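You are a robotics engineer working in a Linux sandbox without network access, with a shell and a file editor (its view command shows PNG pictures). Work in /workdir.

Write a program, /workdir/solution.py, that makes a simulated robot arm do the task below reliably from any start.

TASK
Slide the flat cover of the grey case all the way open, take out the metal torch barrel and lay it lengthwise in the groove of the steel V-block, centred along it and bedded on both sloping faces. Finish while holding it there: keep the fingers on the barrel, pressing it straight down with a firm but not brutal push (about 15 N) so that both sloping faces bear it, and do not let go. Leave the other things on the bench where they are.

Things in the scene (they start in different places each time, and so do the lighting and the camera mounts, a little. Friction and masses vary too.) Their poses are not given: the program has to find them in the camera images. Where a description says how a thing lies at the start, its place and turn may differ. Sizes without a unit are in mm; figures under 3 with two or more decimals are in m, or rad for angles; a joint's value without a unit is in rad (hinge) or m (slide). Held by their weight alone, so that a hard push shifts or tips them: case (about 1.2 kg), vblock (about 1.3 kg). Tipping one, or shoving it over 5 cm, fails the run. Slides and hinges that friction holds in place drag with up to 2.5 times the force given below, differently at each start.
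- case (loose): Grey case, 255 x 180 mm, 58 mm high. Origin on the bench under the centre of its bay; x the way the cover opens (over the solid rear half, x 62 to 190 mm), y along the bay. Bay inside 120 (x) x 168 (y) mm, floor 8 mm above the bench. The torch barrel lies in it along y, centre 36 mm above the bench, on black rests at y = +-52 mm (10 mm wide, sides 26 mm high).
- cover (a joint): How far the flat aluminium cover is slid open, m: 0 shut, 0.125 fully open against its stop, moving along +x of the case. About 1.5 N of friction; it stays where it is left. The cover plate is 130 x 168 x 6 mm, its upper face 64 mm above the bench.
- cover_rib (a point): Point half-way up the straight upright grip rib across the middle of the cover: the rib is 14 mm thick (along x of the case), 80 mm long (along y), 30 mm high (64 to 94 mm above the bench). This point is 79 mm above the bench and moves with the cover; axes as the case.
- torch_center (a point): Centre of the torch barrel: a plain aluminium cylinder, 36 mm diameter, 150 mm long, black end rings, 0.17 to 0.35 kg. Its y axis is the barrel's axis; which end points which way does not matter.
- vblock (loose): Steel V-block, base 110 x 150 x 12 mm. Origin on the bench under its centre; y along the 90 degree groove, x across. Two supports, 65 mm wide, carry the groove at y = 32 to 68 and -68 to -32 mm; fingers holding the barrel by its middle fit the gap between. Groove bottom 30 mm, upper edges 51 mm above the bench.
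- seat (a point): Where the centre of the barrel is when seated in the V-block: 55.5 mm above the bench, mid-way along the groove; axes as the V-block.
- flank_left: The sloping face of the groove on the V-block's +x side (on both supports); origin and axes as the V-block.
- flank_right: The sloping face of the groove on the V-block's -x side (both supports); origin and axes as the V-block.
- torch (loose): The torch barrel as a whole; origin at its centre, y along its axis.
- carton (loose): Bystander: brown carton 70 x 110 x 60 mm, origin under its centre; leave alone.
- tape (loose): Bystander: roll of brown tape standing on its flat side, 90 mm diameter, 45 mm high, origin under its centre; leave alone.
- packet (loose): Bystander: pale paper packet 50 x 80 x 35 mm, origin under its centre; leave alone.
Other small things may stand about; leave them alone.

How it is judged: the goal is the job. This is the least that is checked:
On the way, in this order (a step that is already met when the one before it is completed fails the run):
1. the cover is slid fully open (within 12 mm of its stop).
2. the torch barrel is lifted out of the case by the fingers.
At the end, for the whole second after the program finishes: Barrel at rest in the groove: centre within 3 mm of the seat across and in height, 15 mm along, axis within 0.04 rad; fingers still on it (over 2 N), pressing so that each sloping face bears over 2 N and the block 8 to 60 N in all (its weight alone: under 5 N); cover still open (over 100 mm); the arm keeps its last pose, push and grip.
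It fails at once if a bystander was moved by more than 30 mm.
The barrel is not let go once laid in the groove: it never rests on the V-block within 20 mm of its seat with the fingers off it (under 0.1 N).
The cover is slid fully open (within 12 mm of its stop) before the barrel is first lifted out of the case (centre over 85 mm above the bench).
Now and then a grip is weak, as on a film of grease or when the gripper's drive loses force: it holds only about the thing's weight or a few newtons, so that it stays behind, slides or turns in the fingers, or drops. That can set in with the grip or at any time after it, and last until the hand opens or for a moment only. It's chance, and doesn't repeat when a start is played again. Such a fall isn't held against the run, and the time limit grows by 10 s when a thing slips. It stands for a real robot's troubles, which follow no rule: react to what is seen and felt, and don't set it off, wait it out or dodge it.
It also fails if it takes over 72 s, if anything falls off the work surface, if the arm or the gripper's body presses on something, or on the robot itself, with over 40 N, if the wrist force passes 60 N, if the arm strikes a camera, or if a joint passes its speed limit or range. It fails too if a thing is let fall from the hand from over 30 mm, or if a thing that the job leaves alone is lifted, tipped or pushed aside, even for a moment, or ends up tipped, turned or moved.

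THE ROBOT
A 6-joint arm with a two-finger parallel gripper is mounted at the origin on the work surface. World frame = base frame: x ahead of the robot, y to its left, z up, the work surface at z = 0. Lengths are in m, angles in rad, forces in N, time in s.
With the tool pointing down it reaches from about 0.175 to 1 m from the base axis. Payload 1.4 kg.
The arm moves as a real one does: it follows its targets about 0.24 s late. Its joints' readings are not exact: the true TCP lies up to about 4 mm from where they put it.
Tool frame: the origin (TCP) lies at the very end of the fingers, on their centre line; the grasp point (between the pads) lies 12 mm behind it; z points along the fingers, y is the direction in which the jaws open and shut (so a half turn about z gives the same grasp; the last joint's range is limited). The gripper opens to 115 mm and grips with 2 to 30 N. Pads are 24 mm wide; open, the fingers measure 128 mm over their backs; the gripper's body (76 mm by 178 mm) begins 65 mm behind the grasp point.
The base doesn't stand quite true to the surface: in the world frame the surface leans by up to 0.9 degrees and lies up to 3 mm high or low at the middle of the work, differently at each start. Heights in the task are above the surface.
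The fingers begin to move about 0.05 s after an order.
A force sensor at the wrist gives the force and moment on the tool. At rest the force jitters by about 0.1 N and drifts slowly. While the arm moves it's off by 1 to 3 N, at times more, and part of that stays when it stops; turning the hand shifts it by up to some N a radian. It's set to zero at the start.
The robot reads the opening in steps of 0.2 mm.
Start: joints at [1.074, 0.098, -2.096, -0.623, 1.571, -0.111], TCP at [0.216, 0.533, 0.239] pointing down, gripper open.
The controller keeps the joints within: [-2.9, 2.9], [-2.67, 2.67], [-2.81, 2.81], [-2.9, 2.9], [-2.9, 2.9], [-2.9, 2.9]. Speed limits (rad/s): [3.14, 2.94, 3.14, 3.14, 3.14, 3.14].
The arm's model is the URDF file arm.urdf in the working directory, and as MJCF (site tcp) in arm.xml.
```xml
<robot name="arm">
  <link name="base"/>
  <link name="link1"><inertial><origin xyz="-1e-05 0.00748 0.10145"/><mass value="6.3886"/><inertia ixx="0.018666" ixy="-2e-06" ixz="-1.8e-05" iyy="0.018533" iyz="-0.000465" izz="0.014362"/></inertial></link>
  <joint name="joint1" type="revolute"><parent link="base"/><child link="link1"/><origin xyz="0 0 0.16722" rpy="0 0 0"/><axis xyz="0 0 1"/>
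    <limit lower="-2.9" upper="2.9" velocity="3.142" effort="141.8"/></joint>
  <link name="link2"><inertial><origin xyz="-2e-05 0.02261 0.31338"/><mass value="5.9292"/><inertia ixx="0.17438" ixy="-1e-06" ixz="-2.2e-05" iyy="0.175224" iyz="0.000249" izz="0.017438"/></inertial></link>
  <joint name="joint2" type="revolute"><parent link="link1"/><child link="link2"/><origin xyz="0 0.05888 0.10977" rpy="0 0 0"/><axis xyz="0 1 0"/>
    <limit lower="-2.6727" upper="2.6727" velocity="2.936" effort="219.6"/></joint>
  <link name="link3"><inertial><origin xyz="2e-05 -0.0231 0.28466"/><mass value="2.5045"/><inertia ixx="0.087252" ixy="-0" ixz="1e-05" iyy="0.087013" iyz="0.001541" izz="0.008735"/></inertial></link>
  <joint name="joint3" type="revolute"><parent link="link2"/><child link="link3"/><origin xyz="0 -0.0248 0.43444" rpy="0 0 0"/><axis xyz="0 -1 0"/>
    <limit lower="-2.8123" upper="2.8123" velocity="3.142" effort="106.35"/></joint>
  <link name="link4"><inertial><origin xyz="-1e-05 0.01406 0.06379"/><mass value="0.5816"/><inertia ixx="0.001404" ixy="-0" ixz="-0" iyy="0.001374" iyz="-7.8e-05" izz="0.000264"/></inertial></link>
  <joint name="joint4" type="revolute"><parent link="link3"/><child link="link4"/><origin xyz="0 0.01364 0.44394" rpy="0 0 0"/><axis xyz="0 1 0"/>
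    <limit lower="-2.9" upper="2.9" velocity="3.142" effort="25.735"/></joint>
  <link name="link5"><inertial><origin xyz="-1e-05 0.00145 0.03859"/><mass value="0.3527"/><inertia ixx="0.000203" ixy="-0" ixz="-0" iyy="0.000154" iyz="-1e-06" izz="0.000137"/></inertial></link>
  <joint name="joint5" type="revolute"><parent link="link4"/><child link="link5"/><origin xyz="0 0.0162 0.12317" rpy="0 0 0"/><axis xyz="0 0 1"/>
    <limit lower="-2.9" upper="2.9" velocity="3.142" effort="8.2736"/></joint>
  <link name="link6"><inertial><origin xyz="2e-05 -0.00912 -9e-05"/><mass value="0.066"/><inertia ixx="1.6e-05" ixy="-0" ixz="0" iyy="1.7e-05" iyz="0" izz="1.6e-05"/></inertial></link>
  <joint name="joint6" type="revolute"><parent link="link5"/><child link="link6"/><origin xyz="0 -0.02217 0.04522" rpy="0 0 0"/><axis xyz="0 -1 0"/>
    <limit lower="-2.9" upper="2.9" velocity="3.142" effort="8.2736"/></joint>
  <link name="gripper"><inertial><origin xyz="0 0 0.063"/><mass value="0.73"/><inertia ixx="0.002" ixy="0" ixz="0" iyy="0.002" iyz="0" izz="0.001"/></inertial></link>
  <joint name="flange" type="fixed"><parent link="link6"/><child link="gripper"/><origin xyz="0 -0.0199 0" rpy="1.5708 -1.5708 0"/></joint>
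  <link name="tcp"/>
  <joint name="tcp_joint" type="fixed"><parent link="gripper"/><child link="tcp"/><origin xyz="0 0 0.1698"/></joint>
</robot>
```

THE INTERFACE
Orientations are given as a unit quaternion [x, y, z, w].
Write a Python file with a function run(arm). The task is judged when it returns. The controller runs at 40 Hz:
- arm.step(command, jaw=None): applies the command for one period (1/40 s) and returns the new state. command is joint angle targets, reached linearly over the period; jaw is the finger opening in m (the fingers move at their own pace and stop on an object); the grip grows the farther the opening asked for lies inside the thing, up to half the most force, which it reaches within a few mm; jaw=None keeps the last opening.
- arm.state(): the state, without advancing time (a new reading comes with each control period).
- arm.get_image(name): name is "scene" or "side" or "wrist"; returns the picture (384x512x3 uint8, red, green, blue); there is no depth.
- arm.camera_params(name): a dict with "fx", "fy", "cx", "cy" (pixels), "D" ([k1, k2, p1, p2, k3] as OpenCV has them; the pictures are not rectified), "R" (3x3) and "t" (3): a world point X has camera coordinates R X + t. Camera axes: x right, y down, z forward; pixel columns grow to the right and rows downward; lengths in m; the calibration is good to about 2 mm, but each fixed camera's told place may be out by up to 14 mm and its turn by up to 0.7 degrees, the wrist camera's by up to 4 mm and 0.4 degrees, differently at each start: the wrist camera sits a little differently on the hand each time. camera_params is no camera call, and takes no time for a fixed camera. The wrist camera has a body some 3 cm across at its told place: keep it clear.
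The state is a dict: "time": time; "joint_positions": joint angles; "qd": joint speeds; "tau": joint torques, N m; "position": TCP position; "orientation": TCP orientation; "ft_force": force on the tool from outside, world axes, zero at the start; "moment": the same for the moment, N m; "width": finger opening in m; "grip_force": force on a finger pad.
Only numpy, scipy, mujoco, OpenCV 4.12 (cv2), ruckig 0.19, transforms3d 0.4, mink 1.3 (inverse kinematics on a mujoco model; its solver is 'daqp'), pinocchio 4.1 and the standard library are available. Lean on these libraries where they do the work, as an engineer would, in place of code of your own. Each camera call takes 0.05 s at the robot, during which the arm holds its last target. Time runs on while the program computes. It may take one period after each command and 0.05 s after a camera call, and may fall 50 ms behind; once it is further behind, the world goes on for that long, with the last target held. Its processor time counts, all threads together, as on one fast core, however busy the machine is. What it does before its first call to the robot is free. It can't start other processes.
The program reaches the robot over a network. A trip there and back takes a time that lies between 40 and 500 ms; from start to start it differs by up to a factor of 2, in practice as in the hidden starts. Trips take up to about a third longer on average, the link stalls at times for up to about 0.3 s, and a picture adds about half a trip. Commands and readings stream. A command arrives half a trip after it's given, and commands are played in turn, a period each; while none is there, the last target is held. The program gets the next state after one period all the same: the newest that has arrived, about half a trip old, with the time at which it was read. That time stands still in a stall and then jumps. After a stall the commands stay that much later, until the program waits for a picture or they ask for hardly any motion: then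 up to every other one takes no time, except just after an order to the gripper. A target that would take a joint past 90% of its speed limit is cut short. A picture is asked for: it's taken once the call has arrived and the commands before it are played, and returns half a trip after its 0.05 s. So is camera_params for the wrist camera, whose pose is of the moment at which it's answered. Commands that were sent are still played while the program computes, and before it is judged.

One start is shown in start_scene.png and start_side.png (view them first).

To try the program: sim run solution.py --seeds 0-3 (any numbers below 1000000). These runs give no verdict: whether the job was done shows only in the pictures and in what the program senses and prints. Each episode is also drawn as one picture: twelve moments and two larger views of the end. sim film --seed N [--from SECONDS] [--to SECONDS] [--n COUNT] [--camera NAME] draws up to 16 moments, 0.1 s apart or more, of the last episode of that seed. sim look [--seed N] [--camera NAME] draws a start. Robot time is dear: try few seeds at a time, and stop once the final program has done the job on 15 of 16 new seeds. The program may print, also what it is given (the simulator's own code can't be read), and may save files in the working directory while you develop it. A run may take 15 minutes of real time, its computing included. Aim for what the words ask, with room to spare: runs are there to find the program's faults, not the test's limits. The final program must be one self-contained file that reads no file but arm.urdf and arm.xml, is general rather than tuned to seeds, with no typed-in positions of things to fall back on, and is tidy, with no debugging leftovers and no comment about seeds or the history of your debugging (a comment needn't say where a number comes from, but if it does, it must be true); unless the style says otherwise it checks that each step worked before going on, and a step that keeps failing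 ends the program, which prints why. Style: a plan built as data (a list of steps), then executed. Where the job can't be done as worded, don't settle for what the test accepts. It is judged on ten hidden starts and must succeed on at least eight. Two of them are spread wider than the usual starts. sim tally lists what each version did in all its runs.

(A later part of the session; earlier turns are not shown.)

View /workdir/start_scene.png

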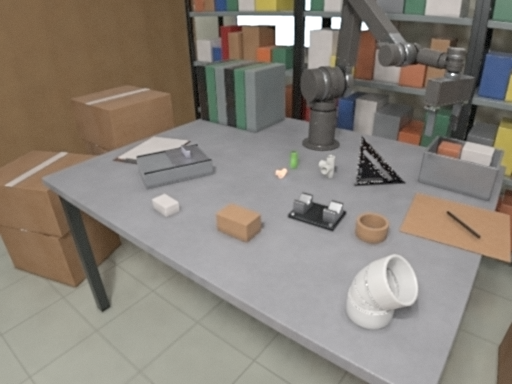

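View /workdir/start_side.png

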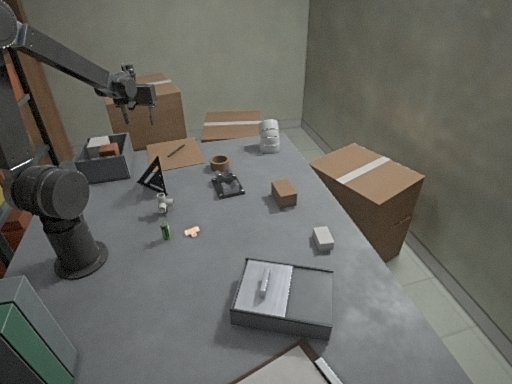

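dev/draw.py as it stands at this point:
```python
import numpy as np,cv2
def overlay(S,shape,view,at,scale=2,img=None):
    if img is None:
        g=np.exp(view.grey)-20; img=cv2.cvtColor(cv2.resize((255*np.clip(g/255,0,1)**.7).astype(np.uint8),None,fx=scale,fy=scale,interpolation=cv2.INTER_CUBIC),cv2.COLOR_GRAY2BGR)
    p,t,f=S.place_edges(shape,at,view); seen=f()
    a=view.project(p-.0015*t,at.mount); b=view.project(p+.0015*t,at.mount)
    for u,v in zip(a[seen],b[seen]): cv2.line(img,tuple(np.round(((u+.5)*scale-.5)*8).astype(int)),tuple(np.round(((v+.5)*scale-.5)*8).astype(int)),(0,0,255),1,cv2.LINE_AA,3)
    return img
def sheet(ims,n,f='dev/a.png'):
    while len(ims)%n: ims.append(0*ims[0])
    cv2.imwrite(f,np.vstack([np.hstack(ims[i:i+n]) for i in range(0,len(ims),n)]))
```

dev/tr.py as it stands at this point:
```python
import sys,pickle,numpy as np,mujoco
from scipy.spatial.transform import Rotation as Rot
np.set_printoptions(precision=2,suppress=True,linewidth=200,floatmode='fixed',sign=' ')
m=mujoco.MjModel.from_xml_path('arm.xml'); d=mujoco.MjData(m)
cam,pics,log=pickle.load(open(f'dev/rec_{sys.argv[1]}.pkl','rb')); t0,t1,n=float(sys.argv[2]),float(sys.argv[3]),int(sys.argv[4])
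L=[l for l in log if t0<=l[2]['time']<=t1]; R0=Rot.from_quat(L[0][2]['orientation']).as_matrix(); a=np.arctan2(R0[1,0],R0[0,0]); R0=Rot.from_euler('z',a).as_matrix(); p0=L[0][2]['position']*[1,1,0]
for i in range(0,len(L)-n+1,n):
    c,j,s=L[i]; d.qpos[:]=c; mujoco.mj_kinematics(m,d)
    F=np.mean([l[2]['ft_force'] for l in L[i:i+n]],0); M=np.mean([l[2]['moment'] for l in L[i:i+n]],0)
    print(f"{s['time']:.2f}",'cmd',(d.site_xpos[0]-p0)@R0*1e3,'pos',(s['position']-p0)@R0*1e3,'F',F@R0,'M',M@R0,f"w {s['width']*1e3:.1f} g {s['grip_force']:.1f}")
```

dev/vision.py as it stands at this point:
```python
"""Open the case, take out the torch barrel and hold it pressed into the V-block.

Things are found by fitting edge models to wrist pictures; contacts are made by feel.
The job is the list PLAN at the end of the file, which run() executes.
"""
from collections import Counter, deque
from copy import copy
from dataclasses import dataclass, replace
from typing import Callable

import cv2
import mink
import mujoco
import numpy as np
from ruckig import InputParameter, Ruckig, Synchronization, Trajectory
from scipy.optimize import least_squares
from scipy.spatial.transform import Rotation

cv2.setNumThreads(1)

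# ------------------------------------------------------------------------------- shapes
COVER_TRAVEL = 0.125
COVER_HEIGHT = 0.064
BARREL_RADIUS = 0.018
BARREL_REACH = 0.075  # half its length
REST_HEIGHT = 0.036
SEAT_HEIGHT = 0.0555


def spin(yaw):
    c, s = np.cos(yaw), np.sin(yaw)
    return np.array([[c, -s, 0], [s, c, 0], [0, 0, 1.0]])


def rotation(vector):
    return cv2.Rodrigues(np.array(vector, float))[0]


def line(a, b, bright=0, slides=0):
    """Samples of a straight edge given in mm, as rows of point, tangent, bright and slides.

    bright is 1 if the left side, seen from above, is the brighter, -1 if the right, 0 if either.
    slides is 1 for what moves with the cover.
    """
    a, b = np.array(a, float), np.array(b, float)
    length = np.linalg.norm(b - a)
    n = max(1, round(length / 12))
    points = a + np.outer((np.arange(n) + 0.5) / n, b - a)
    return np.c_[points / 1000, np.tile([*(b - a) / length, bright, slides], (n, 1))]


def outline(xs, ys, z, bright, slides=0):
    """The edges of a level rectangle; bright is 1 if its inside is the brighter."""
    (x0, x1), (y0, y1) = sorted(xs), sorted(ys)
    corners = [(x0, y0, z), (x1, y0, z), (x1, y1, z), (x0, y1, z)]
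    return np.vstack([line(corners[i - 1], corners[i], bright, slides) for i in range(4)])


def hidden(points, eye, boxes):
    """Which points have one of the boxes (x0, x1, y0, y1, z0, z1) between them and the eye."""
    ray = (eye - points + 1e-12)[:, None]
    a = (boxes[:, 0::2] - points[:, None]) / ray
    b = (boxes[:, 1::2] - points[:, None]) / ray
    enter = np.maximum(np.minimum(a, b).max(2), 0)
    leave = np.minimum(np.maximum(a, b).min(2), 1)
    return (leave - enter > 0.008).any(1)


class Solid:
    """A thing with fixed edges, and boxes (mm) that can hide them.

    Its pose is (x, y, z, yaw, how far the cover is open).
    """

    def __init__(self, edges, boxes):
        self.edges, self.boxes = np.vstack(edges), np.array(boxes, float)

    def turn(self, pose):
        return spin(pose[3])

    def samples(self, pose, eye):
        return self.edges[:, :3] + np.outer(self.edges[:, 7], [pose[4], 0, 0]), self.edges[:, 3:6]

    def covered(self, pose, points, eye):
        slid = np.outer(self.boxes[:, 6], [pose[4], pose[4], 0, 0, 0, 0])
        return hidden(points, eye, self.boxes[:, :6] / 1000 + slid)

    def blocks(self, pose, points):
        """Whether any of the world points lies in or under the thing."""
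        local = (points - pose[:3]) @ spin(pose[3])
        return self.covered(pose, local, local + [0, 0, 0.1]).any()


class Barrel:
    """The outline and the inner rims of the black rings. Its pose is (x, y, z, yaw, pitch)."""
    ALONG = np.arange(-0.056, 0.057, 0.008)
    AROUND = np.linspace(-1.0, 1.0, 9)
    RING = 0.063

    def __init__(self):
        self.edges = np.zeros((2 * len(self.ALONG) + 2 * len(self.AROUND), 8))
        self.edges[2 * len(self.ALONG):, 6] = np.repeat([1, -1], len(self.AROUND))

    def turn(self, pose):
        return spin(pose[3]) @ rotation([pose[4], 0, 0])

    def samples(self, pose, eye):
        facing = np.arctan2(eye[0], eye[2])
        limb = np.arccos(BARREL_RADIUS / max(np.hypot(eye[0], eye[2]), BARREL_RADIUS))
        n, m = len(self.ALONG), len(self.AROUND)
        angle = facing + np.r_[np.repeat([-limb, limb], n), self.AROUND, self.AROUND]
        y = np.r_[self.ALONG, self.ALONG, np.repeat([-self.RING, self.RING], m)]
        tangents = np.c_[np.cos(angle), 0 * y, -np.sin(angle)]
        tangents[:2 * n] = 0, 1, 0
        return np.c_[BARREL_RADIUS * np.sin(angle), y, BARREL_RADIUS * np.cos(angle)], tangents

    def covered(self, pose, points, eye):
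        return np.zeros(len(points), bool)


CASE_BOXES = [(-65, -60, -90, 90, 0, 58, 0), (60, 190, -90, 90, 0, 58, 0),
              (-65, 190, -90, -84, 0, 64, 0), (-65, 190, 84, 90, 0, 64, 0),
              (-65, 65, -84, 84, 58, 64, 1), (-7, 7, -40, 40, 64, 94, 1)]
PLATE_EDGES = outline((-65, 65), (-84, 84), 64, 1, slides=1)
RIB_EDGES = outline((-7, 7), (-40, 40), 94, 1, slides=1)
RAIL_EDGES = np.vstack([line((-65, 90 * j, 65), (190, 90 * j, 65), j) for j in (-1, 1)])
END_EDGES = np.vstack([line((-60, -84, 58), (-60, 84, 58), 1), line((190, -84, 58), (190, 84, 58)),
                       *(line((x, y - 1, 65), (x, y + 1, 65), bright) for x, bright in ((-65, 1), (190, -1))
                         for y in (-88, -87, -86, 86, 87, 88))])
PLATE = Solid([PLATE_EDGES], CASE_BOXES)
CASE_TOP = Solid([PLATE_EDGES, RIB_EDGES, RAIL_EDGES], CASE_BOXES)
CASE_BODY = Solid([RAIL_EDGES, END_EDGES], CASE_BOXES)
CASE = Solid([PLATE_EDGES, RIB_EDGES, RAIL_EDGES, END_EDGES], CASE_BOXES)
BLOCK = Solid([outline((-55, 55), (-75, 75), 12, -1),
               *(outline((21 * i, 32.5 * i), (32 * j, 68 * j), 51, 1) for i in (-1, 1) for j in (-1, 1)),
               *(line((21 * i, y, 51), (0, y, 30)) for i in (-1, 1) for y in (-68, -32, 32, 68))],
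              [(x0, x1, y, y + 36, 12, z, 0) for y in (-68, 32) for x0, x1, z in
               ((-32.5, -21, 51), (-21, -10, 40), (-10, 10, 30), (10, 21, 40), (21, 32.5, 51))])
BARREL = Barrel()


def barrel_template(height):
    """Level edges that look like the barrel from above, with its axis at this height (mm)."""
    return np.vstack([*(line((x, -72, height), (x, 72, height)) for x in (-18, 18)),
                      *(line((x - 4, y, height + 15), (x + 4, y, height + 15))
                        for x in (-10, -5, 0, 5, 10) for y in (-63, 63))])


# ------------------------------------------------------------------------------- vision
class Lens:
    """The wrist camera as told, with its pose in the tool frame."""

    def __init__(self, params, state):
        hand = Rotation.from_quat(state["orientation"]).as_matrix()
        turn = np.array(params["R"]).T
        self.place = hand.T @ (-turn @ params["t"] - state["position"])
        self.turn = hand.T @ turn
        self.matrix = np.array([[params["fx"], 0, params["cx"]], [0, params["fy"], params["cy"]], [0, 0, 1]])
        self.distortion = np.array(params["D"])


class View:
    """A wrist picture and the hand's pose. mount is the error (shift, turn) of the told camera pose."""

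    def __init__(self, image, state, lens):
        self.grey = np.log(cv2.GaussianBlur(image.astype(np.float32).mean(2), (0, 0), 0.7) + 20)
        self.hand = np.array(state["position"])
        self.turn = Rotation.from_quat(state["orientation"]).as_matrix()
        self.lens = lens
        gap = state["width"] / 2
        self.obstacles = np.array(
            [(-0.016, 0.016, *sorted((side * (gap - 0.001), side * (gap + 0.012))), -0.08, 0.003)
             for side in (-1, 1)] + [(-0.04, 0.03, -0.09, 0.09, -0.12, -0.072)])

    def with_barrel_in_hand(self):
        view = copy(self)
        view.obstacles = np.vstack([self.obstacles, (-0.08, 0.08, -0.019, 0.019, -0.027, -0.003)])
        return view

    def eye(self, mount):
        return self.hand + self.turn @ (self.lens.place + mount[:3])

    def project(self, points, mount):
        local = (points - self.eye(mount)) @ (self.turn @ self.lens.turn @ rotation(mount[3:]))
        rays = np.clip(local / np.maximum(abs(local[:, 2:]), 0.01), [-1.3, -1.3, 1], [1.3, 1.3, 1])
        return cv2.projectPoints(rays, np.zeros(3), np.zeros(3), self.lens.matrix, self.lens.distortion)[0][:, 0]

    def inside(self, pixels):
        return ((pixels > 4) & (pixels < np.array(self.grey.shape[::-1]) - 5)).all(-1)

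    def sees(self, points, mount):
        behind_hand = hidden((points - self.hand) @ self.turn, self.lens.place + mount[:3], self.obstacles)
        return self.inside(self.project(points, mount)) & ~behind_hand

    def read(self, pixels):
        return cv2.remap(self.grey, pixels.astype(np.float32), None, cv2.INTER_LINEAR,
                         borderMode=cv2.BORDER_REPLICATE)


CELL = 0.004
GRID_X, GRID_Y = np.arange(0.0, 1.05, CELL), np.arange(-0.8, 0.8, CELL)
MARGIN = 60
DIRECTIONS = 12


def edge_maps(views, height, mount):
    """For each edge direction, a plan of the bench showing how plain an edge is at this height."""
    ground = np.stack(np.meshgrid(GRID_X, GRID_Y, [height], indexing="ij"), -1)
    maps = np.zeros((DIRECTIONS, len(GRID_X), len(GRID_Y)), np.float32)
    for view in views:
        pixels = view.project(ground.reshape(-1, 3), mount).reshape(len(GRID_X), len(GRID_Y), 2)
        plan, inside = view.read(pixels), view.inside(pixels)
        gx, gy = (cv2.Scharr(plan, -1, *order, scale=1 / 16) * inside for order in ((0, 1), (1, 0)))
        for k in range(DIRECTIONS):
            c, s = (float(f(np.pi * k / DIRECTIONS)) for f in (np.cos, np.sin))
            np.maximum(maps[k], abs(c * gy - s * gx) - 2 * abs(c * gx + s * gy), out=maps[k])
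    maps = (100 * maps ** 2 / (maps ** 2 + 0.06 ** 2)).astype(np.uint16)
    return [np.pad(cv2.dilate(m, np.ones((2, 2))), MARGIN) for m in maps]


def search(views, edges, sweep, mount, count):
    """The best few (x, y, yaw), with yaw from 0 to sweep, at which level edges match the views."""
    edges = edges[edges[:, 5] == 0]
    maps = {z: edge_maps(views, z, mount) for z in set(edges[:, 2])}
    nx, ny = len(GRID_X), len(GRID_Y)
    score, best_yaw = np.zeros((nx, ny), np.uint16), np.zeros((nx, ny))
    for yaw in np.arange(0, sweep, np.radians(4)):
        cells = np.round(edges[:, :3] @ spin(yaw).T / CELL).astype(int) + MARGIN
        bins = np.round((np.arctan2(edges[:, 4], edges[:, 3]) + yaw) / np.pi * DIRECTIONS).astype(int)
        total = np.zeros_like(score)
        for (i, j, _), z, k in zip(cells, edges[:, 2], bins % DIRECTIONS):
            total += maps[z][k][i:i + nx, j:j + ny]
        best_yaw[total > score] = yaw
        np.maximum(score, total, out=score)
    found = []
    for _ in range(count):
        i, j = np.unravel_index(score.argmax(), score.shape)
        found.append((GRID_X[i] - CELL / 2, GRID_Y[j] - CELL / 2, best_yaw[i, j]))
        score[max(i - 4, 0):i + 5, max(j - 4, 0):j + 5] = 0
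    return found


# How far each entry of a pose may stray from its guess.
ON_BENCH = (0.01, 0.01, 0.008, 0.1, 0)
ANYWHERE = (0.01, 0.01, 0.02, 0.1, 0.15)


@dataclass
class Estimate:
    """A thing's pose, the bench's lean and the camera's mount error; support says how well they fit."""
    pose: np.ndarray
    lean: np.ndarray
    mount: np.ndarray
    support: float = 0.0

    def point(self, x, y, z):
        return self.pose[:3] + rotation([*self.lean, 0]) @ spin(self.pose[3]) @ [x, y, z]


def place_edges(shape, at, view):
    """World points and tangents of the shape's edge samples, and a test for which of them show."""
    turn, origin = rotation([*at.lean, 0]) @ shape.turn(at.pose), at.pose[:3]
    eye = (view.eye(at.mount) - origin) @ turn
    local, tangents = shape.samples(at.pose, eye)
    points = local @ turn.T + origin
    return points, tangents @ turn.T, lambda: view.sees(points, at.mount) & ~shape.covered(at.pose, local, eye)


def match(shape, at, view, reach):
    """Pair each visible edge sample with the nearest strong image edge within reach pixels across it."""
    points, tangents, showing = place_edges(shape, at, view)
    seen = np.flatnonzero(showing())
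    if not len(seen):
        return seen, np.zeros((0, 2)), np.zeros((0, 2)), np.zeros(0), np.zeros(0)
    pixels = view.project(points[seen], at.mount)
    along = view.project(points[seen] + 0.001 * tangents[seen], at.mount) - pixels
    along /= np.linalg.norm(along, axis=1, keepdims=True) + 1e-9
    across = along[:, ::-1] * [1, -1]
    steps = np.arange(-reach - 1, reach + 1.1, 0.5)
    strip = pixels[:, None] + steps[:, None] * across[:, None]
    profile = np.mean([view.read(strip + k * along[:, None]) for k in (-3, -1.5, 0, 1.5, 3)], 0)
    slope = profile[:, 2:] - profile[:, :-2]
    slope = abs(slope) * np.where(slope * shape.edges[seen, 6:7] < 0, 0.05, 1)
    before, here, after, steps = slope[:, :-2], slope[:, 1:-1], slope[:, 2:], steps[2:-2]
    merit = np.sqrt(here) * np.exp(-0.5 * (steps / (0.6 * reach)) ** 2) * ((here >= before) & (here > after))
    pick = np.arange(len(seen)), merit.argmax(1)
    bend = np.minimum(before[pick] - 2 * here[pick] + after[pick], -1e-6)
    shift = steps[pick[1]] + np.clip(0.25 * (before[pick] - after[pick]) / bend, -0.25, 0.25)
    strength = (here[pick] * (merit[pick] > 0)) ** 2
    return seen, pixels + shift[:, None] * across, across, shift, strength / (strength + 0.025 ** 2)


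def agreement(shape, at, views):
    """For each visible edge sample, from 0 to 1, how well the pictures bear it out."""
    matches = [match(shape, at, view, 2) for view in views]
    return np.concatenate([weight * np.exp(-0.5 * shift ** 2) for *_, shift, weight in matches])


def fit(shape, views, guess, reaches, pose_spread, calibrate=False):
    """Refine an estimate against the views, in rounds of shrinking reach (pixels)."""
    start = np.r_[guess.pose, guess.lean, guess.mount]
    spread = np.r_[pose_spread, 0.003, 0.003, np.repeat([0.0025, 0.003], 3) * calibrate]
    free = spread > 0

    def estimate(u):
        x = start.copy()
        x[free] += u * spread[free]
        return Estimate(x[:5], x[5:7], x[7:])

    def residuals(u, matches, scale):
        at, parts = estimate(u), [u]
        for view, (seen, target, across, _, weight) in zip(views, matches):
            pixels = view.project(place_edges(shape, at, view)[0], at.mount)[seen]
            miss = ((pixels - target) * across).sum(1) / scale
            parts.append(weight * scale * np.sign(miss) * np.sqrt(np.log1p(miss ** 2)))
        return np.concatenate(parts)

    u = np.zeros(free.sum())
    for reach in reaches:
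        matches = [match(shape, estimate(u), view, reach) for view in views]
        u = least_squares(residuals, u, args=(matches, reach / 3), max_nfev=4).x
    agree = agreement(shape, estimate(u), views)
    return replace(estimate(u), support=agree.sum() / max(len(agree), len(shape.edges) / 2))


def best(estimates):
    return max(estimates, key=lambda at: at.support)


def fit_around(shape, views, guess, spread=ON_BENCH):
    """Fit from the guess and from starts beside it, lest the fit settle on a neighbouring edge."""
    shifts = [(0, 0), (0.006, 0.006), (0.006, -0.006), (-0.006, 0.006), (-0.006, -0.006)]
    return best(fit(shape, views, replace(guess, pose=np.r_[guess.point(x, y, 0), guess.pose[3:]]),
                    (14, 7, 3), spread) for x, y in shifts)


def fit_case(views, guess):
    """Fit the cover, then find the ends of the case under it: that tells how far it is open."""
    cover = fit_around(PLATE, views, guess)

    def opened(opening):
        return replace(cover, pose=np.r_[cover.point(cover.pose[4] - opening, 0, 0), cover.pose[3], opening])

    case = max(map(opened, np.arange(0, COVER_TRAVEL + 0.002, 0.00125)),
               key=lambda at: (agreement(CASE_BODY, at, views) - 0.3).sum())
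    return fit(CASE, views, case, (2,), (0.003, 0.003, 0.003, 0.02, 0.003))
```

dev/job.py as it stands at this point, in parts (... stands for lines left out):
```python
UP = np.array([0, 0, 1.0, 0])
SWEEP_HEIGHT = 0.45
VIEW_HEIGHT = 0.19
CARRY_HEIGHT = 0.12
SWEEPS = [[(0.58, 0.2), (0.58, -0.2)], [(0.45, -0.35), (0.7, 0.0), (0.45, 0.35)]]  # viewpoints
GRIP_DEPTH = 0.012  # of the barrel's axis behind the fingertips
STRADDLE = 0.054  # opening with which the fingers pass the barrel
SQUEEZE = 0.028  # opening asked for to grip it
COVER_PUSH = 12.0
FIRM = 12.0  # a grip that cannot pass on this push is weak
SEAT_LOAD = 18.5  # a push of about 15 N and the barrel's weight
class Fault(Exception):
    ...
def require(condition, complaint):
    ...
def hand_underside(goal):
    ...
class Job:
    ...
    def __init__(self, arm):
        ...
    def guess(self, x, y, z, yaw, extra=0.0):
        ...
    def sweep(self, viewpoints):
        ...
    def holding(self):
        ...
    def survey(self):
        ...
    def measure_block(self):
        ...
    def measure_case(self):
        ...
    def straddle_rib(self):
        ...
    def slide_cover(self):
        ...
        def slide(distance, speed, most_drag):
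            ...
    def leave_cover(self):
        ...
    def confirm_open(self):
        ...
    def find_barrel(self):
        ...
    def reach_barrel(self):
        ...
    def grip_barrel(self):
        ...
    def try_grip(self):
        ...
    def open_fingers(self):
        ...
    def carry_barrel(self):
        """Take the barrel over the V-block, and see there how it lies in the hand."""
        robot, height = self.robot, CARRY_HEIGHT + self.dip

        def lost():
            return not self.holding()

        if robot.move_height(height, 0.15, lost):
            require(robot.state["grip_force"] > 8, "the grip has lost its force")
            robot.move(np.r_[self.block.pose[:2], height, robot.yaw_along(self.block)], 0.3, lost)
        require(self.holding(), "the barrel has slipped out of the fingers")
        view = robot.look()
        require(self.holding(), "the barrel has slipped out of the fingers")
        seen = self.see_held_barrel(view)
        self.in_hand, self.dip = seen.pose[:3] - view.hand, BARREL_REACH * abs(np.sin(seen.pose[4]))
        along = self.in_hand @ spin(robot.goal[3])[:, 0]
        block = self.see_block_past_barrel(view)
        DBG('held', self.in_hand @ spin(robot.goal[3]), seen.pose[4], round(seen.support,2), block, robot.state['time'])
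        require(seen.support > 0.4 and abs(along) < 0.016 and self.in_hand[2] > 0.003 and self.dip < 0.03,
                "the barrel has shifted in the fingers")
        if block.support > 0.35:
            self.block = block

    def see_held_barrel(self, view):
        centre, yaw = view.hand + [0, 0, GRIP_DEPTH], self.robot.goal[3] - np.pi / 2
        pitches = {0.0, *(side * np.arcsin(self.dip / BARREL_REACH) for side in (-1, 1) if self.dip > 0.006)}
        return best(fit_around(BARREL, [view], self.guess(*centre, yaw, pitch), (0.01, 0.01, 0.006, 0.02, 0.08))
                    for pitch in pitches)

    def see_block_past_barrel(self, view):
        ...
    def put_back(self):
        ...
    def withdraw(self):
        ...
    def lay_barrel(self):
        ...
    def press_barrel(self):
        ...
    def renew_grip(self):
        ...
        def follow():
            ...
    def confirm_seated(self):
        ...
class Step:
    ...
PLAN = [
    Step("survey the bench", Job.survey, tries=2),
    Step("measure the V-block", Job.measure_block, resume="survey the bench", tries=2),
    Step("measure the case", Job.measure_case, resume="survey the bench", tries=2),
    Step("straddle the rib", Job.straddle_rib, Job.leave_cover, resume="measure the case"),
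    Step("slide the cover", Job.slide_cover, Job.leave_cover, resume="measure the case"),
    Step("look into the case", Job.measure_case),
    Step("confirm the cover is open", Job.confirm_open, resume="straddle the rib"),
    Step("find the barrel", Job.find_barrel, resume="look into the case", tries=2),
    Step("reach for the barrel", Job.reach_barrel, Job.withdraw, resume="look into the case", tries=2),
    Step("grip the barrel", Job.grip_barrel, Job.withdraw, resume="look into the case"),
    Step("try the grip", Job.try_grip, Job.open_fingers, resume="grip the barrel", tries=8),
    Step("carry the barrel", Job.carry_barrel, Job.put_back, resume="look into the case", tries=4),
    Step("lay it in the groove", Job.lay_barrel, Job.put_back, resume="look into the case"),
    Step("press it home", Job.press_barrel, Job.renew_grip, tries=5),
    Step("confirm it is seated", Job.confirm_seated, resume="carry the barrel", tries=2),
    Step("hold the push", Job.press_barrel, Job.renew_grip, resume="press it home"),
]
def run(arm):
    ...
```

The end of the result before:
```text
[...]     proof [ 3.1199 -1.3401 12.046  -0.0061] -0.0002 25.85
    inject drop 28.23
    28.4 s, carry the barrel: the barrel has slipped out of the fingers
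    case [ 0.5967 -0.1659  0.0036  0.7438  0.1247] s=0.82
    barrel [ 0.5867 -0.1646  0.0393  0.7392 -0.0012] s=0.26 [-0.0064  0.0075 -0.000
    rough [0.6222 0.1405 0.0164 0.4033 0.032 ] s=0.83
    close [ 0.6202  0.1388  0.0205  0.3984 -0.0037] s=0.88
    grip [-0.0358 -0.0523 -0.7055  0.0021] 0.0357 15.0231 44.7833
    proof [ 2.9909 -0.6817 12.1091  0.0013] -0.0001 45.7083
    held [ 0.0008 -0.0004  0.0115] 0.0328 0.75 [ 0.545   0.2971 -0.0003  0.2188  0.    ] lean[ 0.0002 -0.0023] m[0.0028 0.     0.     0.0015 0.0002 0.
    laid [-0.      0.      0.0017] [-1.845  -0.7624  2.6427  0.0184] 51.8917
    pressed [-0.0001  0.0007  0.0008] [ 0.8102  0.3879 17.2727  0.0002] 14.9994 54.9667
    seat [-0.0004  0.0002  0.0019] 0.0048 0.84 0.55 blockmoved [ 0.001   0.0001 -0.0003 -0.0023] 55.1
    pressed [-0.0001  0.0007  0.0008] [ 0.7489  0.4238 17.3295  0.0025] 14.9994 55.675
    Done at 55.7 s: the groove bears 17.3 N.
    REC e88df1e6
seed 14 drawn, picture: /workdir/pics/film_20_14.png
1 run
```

```bash
cd /workdir; cat > dev/t7.py <<'E'
import sys,glob; sys.path.insert(0,'dev')
from vision import *
import vision as S, pickle
from draw import *
np.set_printoptions(precision=1,suppress=True,linewidth=200)
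ims=[]
for f in sorted(glob.glob('dev/rec_*.pkl')):
    cam,pics,log=pickle.load(open(f,'rb')); lens=Lens(*cam)
    if f[8:16]=='9926a9c4': continue
    vs=[View(p[1],p[2],lens) for p in pics]; z=np.zeros(6)
    if not any(abs(p[2]['width']-.036)<.002 for p in pics): continue
    b=best(fit(BLOCK,vs[:2],Estimate(np.array([x,y,0,a,0]),np.zeros(2),z),(5,3),ON_BENCH) for x,y,a in search(vs[:2],BLOCK.edges,np.pi,z,3))
    m=fit(BLOCK,vs[2:4],b,(12,6,3,2),ON_BENCH,calibrate=True).mount
    for i,p in enumerate(pics):
        if abs(p[2]['width']-.036)<.002:
            v=vs[i]; g=Estimate(np.r_[v.hand+[0,0,.012],np.arctan2(v.turn[1,0],v.turn[0,0])-np.pi/2,0],np.zeros(2),m)
            h=fit_around(BARREL,[v],g,(0.01,0.01,0.006,0.02,0.08)); o=(h.pose[:3]-v.hand)@v.turn*[1e3,1e3,-1e3]
            print(f[8:16],i,f"{p[2]['time']:.1f}",o,round(h.pose[4],3),round(h.support,2))
            if f[8:16] in('c1cb513a','d6703f83'): ims.append(overlay(S,BARREL,v,h))
sheet(ims,2)
E
OPENBLAS_NUM_THREADS=1 python dev/t7.py; python dev/tr.py c1cb513a 35.6 41 6
```

View /workdir/dev/a.png

```text
18c6293d 6 29.1 [ 1.3 -0.7 10.1] 0.014 0.88
18c6293d 7 35.9 [ 1.3 -0.8 10.7] 0.017 0.91
18c6293d 8 42.7 [ 1.2 -0.8 11.2] 0.013 0.88
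19faaa5c 6 30.0 [ 1.4 -0.3 12.8] 0.02 0.75
19faaa5c 7 41.1 [ 2.3 -0.5 14.2] 0.047 0.81
3da8761b 6 30.4 [ 0.3 -0.3 11.2] 0.014 0.86
3da8761b 7 43.4 [ 1.  -0.2 11.8] 0.051 0.77
462df0f5 6 30.7 [1.1 0.2 9.8] 0.009 0.79
462df0f5 7 36.6 [ 1.2  0.4 10.6] 0.002 0.84
462df0f5 8 43.9 [ 1.6  0.5 13.2] 0.005 0.84
a01e39a0 10 49.4 [ 0.2 -0.9 11.2] 0.031 0.8
a01e39a0 11 55.6 [ 0.9 -1.  11.6] 0.053 0.86
a6319ea6 6 31.2 [ 2.6  0.4 11.4] 0.014 0.71
a6319ea6 7 37.8 [ 3.5  0.2 13. ] 0.05 0.75
a6319ea6 8 45.0 [ 2.7  0.3 14.9] 0.036 0.76
bb51d70b 6 31.8 [ 1.6  0.2 12.6] 0.022 0.78
bb51d70b 7 58.2 [ 2.7  0.4 13.9] 0.036 0.79
bb51d70b 8 59.9 [ 2.4  0.4 13.2] 0.026 0.77
bb51d70b 9 64.6 [ 2.7  0.3 14.1] 0.038 0.8
c1cb513a 7 40.6 [ -4.1  -0.4 -12.9] -0.075 0.79
c1cb513a 9 56.7 [ 1.9  0.1 15.5] 0.035 0.72
c1cb513a 10 61.9 [ 2.1 -0.  12. ] 0.052 0.86
c4bbf63d 7 40.0 [ 2.8 -1.  13.8] 0.049 0.81
c4bbf63d 8 52.6 [ 1.8 -0.9 13.7] 0.027 0.85
d4676169 6 30.1 [ 2.4 -0.7 11.9] 0.066 0.84
d4676169 7 46.1 [ 3.7 -1.1 13. ] 0.097 0.75
d6703f83 7 38.1 [ 0.7 -0.7  4.9] 0.015 0.94
d6703f83 8 43.9 [ 1.  -0.7  5. ] 0.04 0.86
e49d103c 10 48.9 [ 1.2  0.4 13.4] 0.027 0.81
e49d103c 11 54.4 [ 0.9  0.3 10.8] 0.033 0.77
e88df1e6 10 48.6 [ 0.8  0.4 11.7] 0.033 0.75
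e88df1e6 11 55.1 [ 0.7  0.4 12.4] 0.024 0.84
f48f36b1 6 28.5 [ 1.2 -0.8 10.8] -0.003 0.87
f48f36b1 7 45.3 [ 1.5 -0.8 11.3] 0.008 0.85
ffb256c5 6 31.1 [ 0.1 -0.7 10.5] 0.011 0.86
ffb256c5 7 44.0 [ 0.2 -0.5 10.2] 0.012 0.85
35.60 cmd [-0.15 -0.27 30.49] pos [  0.00   0.00  31.13] F [-0.33 -0.09  0.45] M [ 0.01 -0.05  0.01] w 54.0 g 0.0
35.75 cmd [-0.15 -0.27 30.49] pos [-0.08 -0.16 30.75] F [-0.25 -0.01  0.48] M [ 0.02 -0.05  0.01] w 54.0 g 0.0
35.90 cmd [-0.15 -0.27 30.49] pos [-0.12 -0.22 30.61] F [-1.27 -2.52  2.77] M [-0.46  0.12  0.03] w 41.7 g 0.0
36.05 cmd [-0.57 -0.97 29.97] pos [-0.02 -0.39 30.55] F [-1.31 -3.37  3.82] M [-0.59  0.15  0.04] w 35.7 g 15.0
36.20 cmd [-1.19 -2.02 29.20] pos [-0.02 -0.37 30.51] F [-1.33 -3.91  6.33] M [-0.70  0.13  0.05] w 35.7 g 15.0
36.33 cmd [-1.77 -3.02 28.49] pos [-0.02 -0.40 30.49] F [-1.18 -3.35  7.10] M [-0.60  0.07  0.06] w 35.7 g 15.0
36.33 cmd [-1.85 -3.17 28.38] pos [-0.02 -0.40 30.49] F [-0.66 -2.59  8.54] M [-0.45  0.02  0.06] w 35.7 g 15.0
36.64 cmd [-2.03 -3.50 28.14] pos [-0.02 -0.47 30.45] F [ 0.04 -1.37 10.01] M [-0.23 -0.07  0.05] w 35.7 g 15.0
36.80 cmd [-2.34 -4.08 27.73] pos [-0.02 -0.48 30.44] F [ 0.26 -0.91 10.30] M [-0.14 -0.11  0.05] w 35.7 g 15.0
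36.95 cmd [-2.61 -4.59 27.35] pos [-0.02 -0.50 30.44] F [ 0.59 -0.30 11.13] M [-0.02 -0.16  0.05] w 35.7 g 15.0
37.10 cmd [-2.82 -5.01 27.04] pos [-0.02 -0.52 30.42] F [  0.76   0.27  12.28] M [ 0.10 -0.19  0.05] w 35.7 g 15.0
37.25 cmd [-2.94 -5.25 26.85] pos [-0.01 -0.54 30.41] F [  1.11   0.81  13.46] M [ 0.20 -0.21  0.04] w 35.7 g 15.0
37.40 cmd [-0.58 -1.03 29.94] pos [-0.01 -0.56 30.40] F [  1.14   1.07  14.51] M [ 0.26 -0.22  0.04] w 35.7 g 15.0
37.55 cmd [-0.15 -0.27 30.70] pos [-0.01 -0.57 30.38] F [-1.09 -2.11 18.69] M [-0.33  0.18  0.03] w 35.7 g 15.0
37.70 cmd [-0.15 -0.27 42.27] pos [ 0.02 -0.45 30.37] F [-1.03 -1.73  8.53] M [-0.27  0.17  0.02] w 35.7 g 15.0
37.85 cmd [-0.15 -0.27 64.62] pos [-0.51 -1.27 30.68] F [-0.13 -0.32 -4.35] M [ 0.01 -0.04  0.00] w 35.7 g 15.0
37.99 cmd [-0.15 -0.27 87.12] pos [-0.89 -1.86 39.23] F [-0.27 -0.57 -3.54] M [ 0.03 -0.05  0.00] w 35.7 g 15.0
38.15 cmd [ -0.15  -0.27 109.38] pos [-0.10 -0.60 59.95] F [-0.48 -0.14 -3.38] M [ 0.05 -0.05  0.01] w 35.7 g 15.0
38.30 cmd [ -0.15  -0.27 120.01] pos [-0.22 -0.79 81.36] F [-0.70 -0.41 -3.18] M [ 0.02 -0.04  0.00] w 35.7 g 15.0
38.45 cmd [ -1.81   0.35 120.14] pos [  0.06  -0.34 102.56] F [-0.08 -0.31 -2.12] M [ 0.03 -0.05  0.01] w 35.7 g 15.0
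38.60 cmd [-22.47   8.01 120.14] pos [   0.28    0.25  115.41] F [ 0.31 -0.52 -2.47] M [ 0.00 -0.09  0.00] w 35.7 g 15.0
38.75 cmd [-64.47  23.60 120.14] pos [ -6.18   1.64 117.60] F [ 1.49 -0.75 -3.10] M [ 0.00 -0.13  0.00] w 35.7 g 15.0
38.90 cmd [-109.34   40.25  120.14] pos [-28.60   9.82 117.89] F [ 1.22 -0.77 -2.90] M [ 0.01 -0.10  0.01] w 35.7 g 15.0
39.05 cmd [-154.21   56.91  120.14] pos [-64.53  24.07 119.08] F [ 0.65 -0.62 -3.36] M [ 0.03 -0.06  0.01] w 35.7 g 15.0
39.20 cmd [-199.08   73.56  120.14] pos [-106.35   40.22  119.44] F [ 0.63  0.21 -2.59] M [ 0.03 -0.04 -0.01] w 35.7 g 15.0
39.35 cmd [-243.95   90.21  120.14] pos [-150.12   56.67  119.40] F [ 0.57 -0.48 -3.21] M [ 0.03 -0.04 -0.00] w 35.7 g 15.0
39.50 cmd [-288.83  106.87  120.14] pos [-194.48   73.25  119.39] F [ 0.14 -0.08 -3.70] M [ 0.03 -0.04  0.00] w 35.7 g 15.0
39.65 cmd [-328.83  121.72  120.14] pos [-239.09   89.84  119.35] F [ 0.55 -0.23 -2.29] M [ 0.03 -0.02 -0.01] w 35.7 g 15.0
39.80 cmd [-345.44  127.88  120.14] pos [-283.08  106.22  119.30] F [-0.68  0.66 -2.64] M [ 0.06  0.04 -0.01] w 35.7 g 15.0
39.95 cmd [-346.19  128.16  120.14] pos [-318.80  119.20  119.09] F [-1.38 -0.00 -3.52] M [ 0.06  0.06 -0.01] w 35.7 g 15.0
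40.10 cmd [-346.19  128.16  120.14] pos [-337.11  124.81  118.62] F [-0.75 -0.43 -3.16] M [ 0.04  0.01 -0.00] w 35.7 g 15.0
40.25 cmd [-346.19  128.16  120.14] pos [-342.84  126.37  119.19] F [-0.07 -0.45 -3.29] M [ 0.03 -0.02 -0.01] w 35.7 g 15.0
40.40 cmd [-346.19  128.16  120.14] pos [-344.63  127.53  120.15] F [ 0.09 -0.28 -3.32] M [ 0.03 -0.02 -0.01] w 35.7 g 15.0
40.84 cmd [-346.19  128.16  120.84] pos [-346.03  128.09  120.12] F [-0.13 -0.27 -3.10] M [ 0.02 -0.03 -0.01] w 35.7 g 15.0
```

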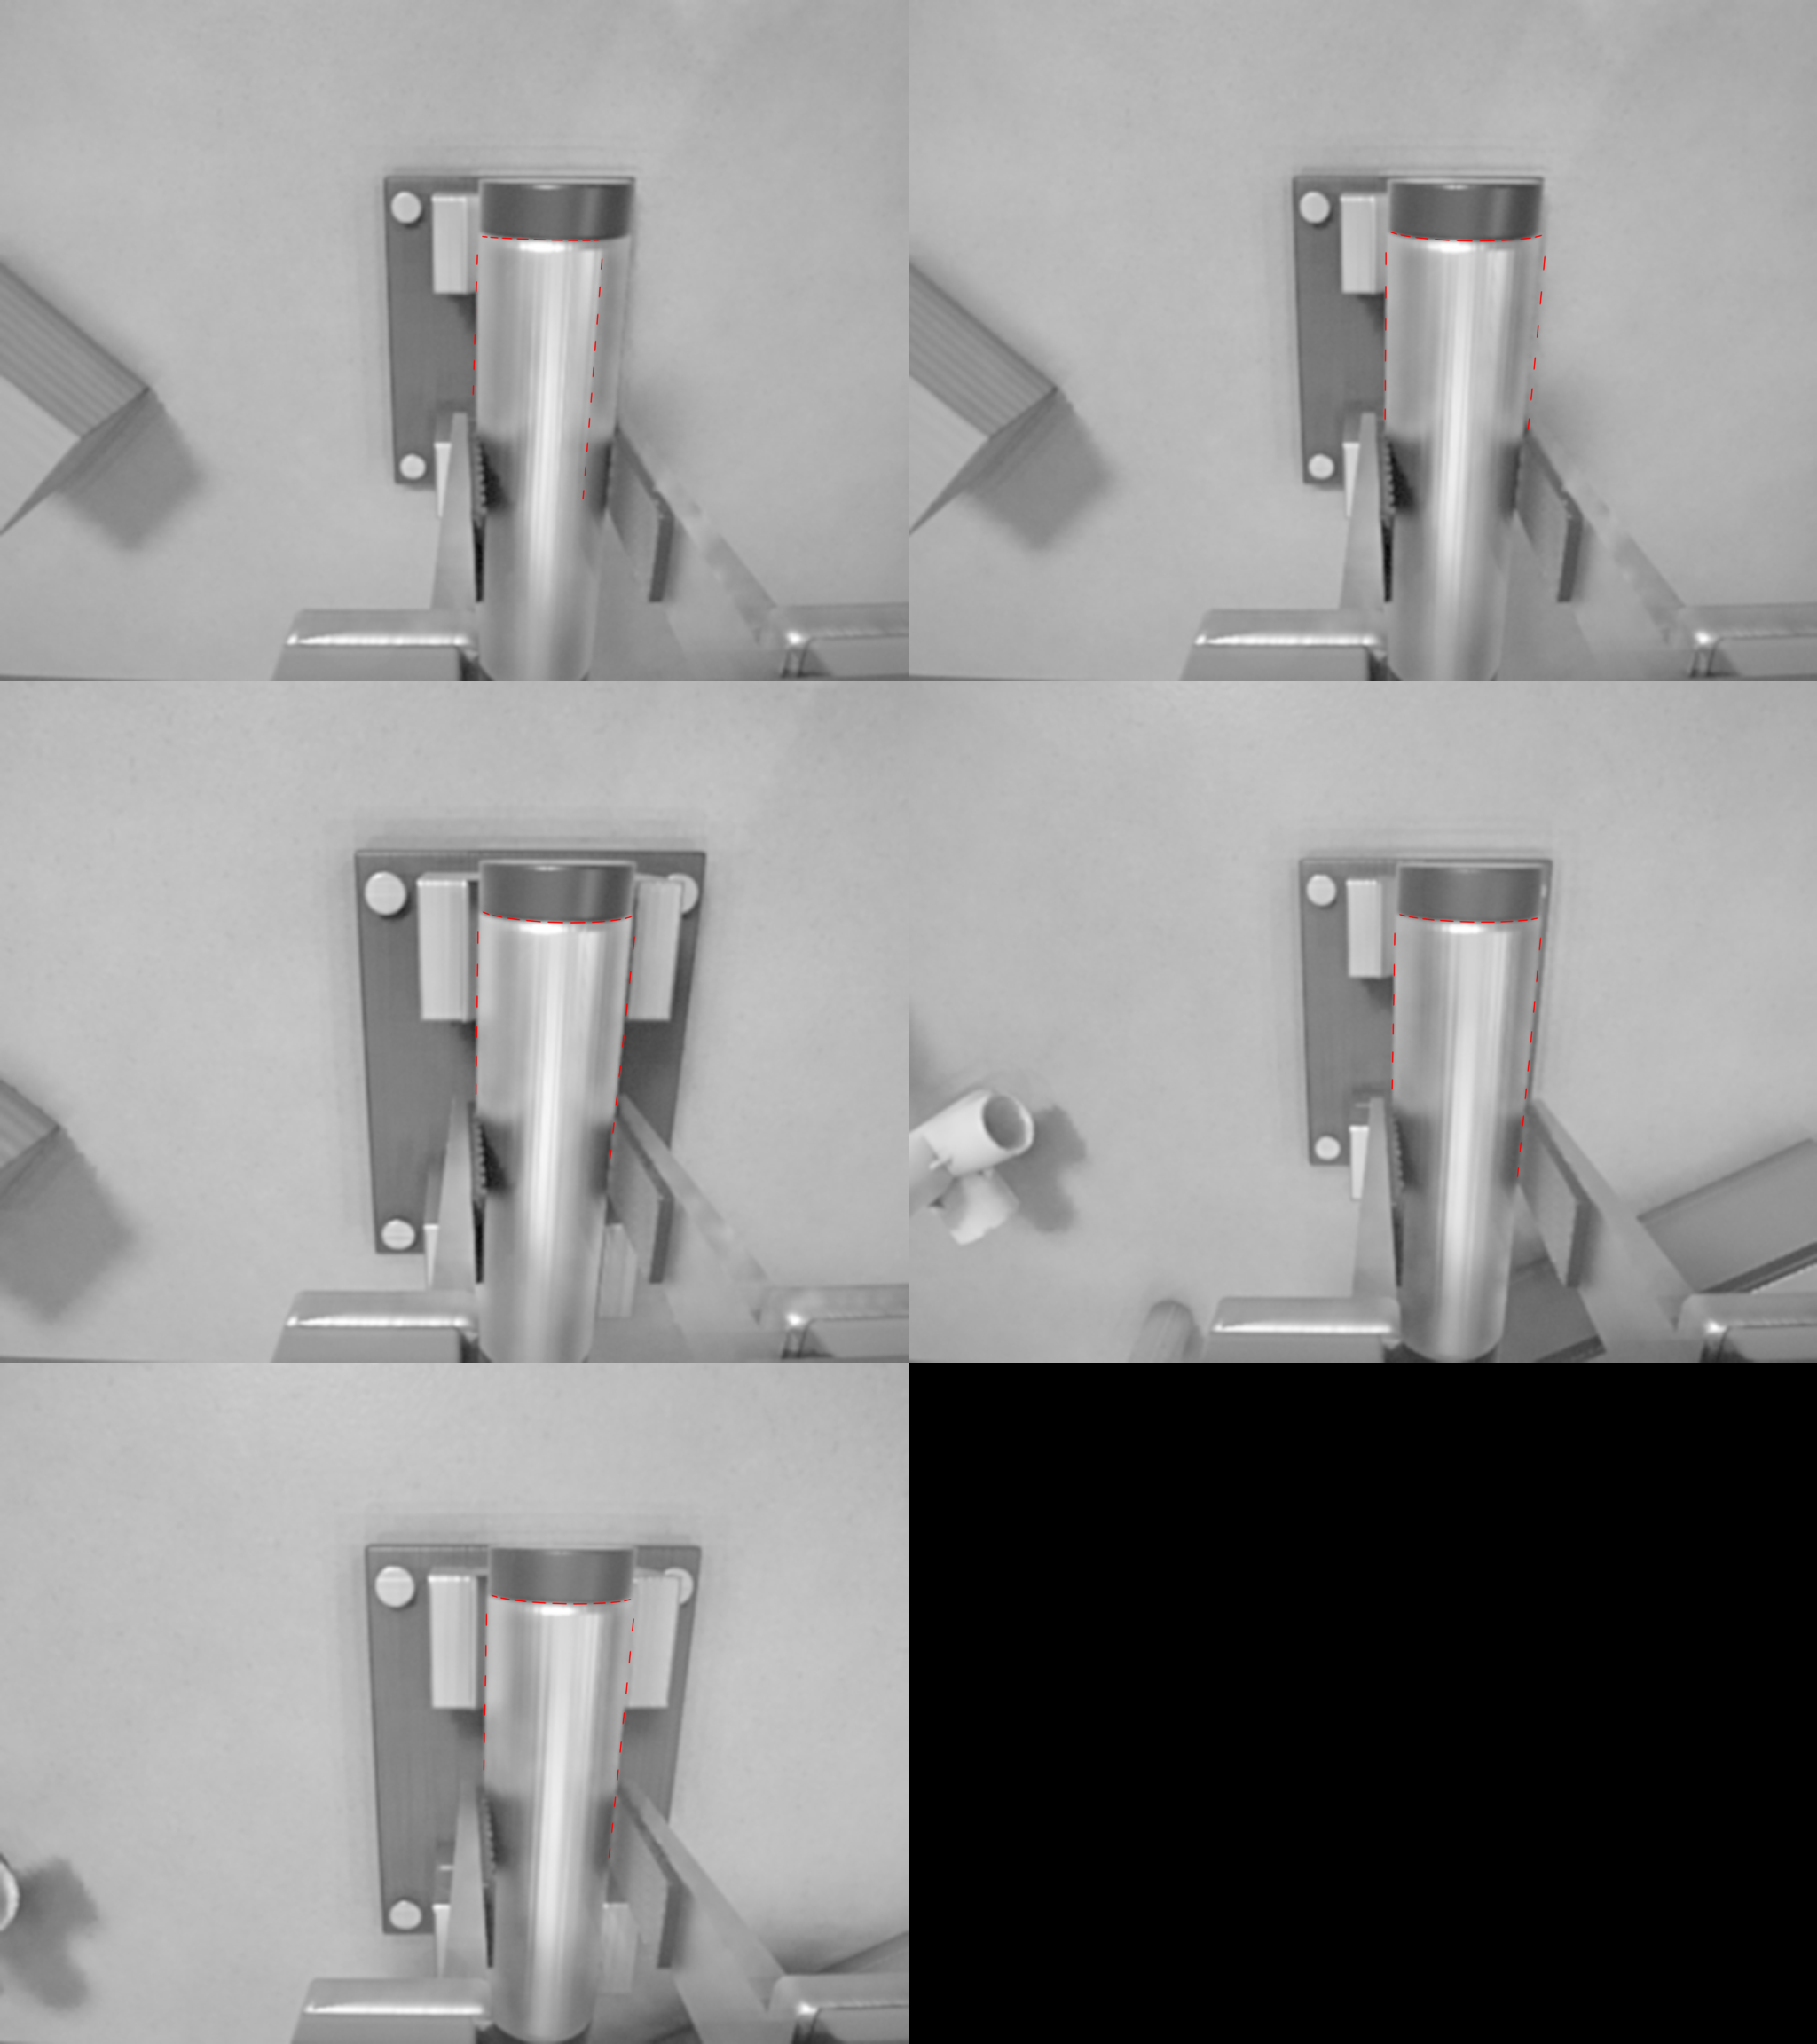

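```bash
cd /workdir; python - <<'E'
def rep(a,b):
    global j
    assert a in j,a
    j=j.replace(a,b)
j=open('dev/vision.py').read()
a=j.index("class Barrel:"); b=j.index("CASE_BOXES =")
j=j[:a]+'''class Barrel:
    """The barrel's outline, sampled at the given places (mm), and the inner rims of its black rings.

    Its pose is (x, y, z, yaw, pitch).
    """
    RIM = 63

    def __init__(self, places):
        sides = [(y / 1000, side, 0, -side * (abs(y) > self.RIM)) for y in places for side in (-1, 1)]
        rims = [(end * self.RIM / 1000, 0, angle, -end) for angle in np.linspace(-1, 1, 9) for end in (-1, 1)]
        self.y, self.side, self.angle, self.bright = np.array(sides + rims).T

    def turn(self, pose):
        return spin(pose[3]) @ rotation([pose[4], 0, 0])

    def samples(self, pose, eye):
        limb = np.arccos(BARREL_RADIUS / max(np.hypot(eye[0], eye[2]), BARREL_RADIUS))
        angle = np.arctan2(eye[0], eye[2]) + self.side * limb + self.angle
        tangents = np.c_[np.cos(angle), 0 * angle, -np.sin(angle)]
        tangents[self.side != 0] = 0, 1, 0
        return np.c_[BARREL_RADIUS * np.sin(angle), self.y, BARREL_RADIUS * np.cos(angle)], tangents

    def covered(self, pose, points, eye):
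        return np.zeros(len(points), bool)


'''+j[b:]
rep("BARREL = Barrel()\n","BARREL = Barrel(range(-56, 57, 8))\nHELD_BARREL = Barrel([*range(-56, 57, 8), *range(-72, -64, 2), *range(66, 74, 2)])\n")
rep("        self.edges, self.boxes = np.vstack(edges), np.array(boxes, float)\n","        self.edges, self.boxes = np.vstack(edges), np.array(boxes, float)\n        self.bright = self.edges[:, 6]\n")
rep("shape.edges[seen, 6:7]","shape.bright[seen, None]")
rep("len(shape.edges) / 2","len(shape.bright) / 2")
j+='''

def fit_held_barrel(view, guess):
    """The best fit of the barrel that leaves it between the pads; without one, support is 0."""
    starts = [replace(guess, pose=np.r_[guess.point(0, along, up), guess.pose[3:]])
              for along, up in ((0, 0), (0, -0.006), (0.008, 0), (-0.008, 0))]
    fits = [fit(HELD_BARREL, [view], at, (10, 5, 3), (0.008, 0.008, 0.005, 0.01, 0.06)) for at in starts]
    offsets = [(at.pose[:3] - view.hand) @ view.turn for at in fits]
    return best([guess, *(at for at, (_, y, z) in zip(fits, offsets) if abs(y) < 0.004 and -0.025 < z < 0.002)])
'''
open('dev/vision.py','w').write(j)
j=open('dev/job.py').read()
rep('''        return best(fit_around(BARREL, [view], self.guess(*centre, yaw, pitch), (0.01, 0.01, 0.006, 0.02, 0.08))
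                    for pitch in pitches)''','''        return best(fit_held_barrel(view, self.guess(*centre, yaw, pitch)) for pitch in pitches)''')
rep('''        along = self.in_hand @''','''        self.in_hand[2] = min(self.in_hand[2], GRIP_DEPTH)
        along = self.in_hand @''')
open('dev/job.py','w').write(j)
t=open('dev/t7.py').read().replace("fit_around(BARREL,[v],g,(0.01,0.01,0.006,0.02,0.08))","fit_held_barrel(v,g)").replace("overlay(S,BARREL","overlay(S,HELD_BARREL")
open('dev/t7.py','w').write(t)
E
OPENBLAS_NUM_THREADS=1 python dev/t7.py | paste - - ; OPENBLAS_NUM_THREADS=1 python dev/t5.py c1cb513a d6703f83 e88df1e6 19faaa5c
```

```text
18c6293d 6 29.1 [ 0.  -0.7 10.7] -0.05 0.77	18c6293d 7 35.9 [ 0.3 -0.7 10.7] -0.024 0.67
18c6293d 8 42.7 [-0.1 -0.6 11.1] -0.045 0.67	19faaa5c 6 30.0 [ 0.3 -0.1 11.7] -0.016 0.72
19faaa5c 7 41.1 [ 1.7 -0.6 14.4] 0.025 0.72	3da8761b 6 30.4 [-0.6 -0.2 11.1] -0.022 0.7
3da8761b 7 43.4 [-0.9 -0.  12.2] -0.028 0.59	462df0f5 6 30.7 [-0.2  0.4 10.3] -0.05 0.64
462df0f5 7 36.6 [ 1.   0.4 11.3] -0.008 0.65	462df0f5 8 43.9 [ 1.2  0.4 13.8] -0.011 0.65
a01e39a0 10 49.4 [-1.3 -0.7  4.8] 0.017 0.67	a01e39a0 11 55.6 [ 0.2 -1.  11.9] 0.03 0.72
a6319ea6 6 31.2 [ 1.7  0.5 10.2] -0.019 0.7	a6319ea6 7 37.8 [ 1.6  0.5 12. ] -0.028 0.64
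a6319ea6 8 45.0 [ 1.8  0.3 14.7] 0.001 0.65	bb51d70b 6 31.8 [ 0.8  0.3 12.2] -0.01 0.74
bb51d70b 7 58.2 [ 1.   0.6 14. ] -0.036 0.62	bb51d70b 8 59.9 [ 1.   0.6 12.5] -0.028 0.68
bb51d70b 9 64.6 [ 1.   0.6 14.1] -0.039 0.61	c1cb513a 7 40.6 [ 0.1  0.1 10.4] -0.011 0.68
c1cb513a 9 56.7 [-0.2  0.2 10. ] -0.02 0.65	c1cb513a 10 61.9 [ 1.1 -0.  12. ] 0.015 0.67
c4bbf63d 7 40.0 [ 2.  -1.1 12.7] 0.029 0.78	c4bbf63d 8 52.6 [ 1.8 -1.  14. ] 0.025 0.78
d4676169 6 30.1 [-0.  -0.4 10.7] -0.025 0.77	d4676169 7 46.1 [ 1.6 -0.7 11.4] 0.035 0.77
d6703f83 7 38.1 [ 0.9 -0.7  9.5] 0.003 0.82	d6703f83 8 43.9 [-0.5 -0.6  4.5] -0.025 0.69
e49d103c 10 48.9 [ 0.5  0.2 13.1] 0.005 0.71	e49d103c 11 54.4 [10.3  0.2 11.2] -0.018 0.55
e88df1e6 10 48.6 [-0.3  0.4 11.4] -0.007 0.66	e88df1e6 11 55.1 [-0.3  0.4 13. ] -0.019 0.63
f48f36b1 6 28.5 [ 0.3 -0.7 10.9] -0.047 0.73	f48f36b1 7 45.3 [ 0.4 -0.7 10.9] -0.042 0.64
ffb256c5 6 31.1 [-0.6 -0.4  9.7] -0.018 0.71	ffb256c5 7 44.0 [-0.9 -0.3  9.6] -0.034 0.64
c1cb513a 0 surv 0.68/0.45 0.67/0.25 close 0.80 0.77 0.71 0.78 open 122.6 maxdev 0.0@0 t 0.74 1.37
c1cb513a 1 surv 0.66/0.42 0.66/0.28 close 0.79 0.74 0.69 0.74 open 122.7 maxdev 0.7@10 t 0.74 1.36
c1cb513a 2 surv 0.60/0.49 0.61/0.25 close 0.73 0.78 0.64 0.80 open 123.1 maxdev 0.5@7 t 0.74 1.34
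c1cb513a 3 surv 0.59/0.39 0.56/0.24 close 0.72 0.69 0.64 0.68 open 122.9 maxdev 0.9@10 t 0.74 1.31
d6703f83 0 surv 0.66/0.44 0.64/0.29 close 0.84 0.81 0.77 0.85 open 124.3 maxdev 0.0@0 t 0.70 1.33
d6703f83 1 surv 0.65/0.41 0.63/0.25 close 0.83 0.77 0.74 0.79 open 124.5 maxdev 0.1@7 t 0.75 1.35
d6703f83 2 surv 0.57/0.38 0.53/0.24 close 0.77 0.76 0.65 0.87 open 124.4 maxdev 0.4@10 t 0.77 1.36
d6703f83 3 surv 0.58/0.35 0.55/0.25 close 0.78 0.69 0.67 0.70 open 124.6 maxdev 0.5@2 t 0.75 1.32
e88df1e6 0 surv 0.76/0.42 0.76/0.21 close 0.79 0.76 0.79 0.77 open 124.6 maxdev 0.0@0 t 0.75 1.38
e88df1e6 1 surv 0.73/0.41 0.74/0.20 close 0.77 0.74 0.77 0.72 open 124.7 maxdev 0.3@10 t 0.80 1.40
e88df1e6 2 surv 0.71/0.48 0.74/0.45 close 0.75 0.78 0.69 0.81 open 124.4 maxdev 1.0@5 t 0.72 1.31
e88df1e6 3 surv 0.64/0.34 0.62/0.12 close 0.68 0.67 0.72 0.64 open 124.6 maxdev 0.5@10 t 0.77 1.33
19faaa5c 0 surv 0.67/0.52 0.55/0.34 close 0.70 0.69 0.72 0.68 open 124.9 maxdev 0.0@0 t 0.76 1.39
19faaa5c 1 surv 0.64/0.50 0.53/0.30 close 0.67 0.67 0.69 0.62 open 124.9 maxdev 0.6@10 t 0.79 1.41
19faaa5c 2 surv 0.58/0.52 0.34/0.12 close 0.63 0.64 0.70 0.68 open 124.6 maxdev 0.5@0 t 0.77 1.38
19faaa5c 3 surv 0.55/0.39 0.45/0.24 close 0.58 0.60 0.63 0.48 open 125.0 maxdev 7.1@8 t 0.72 1.29
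```

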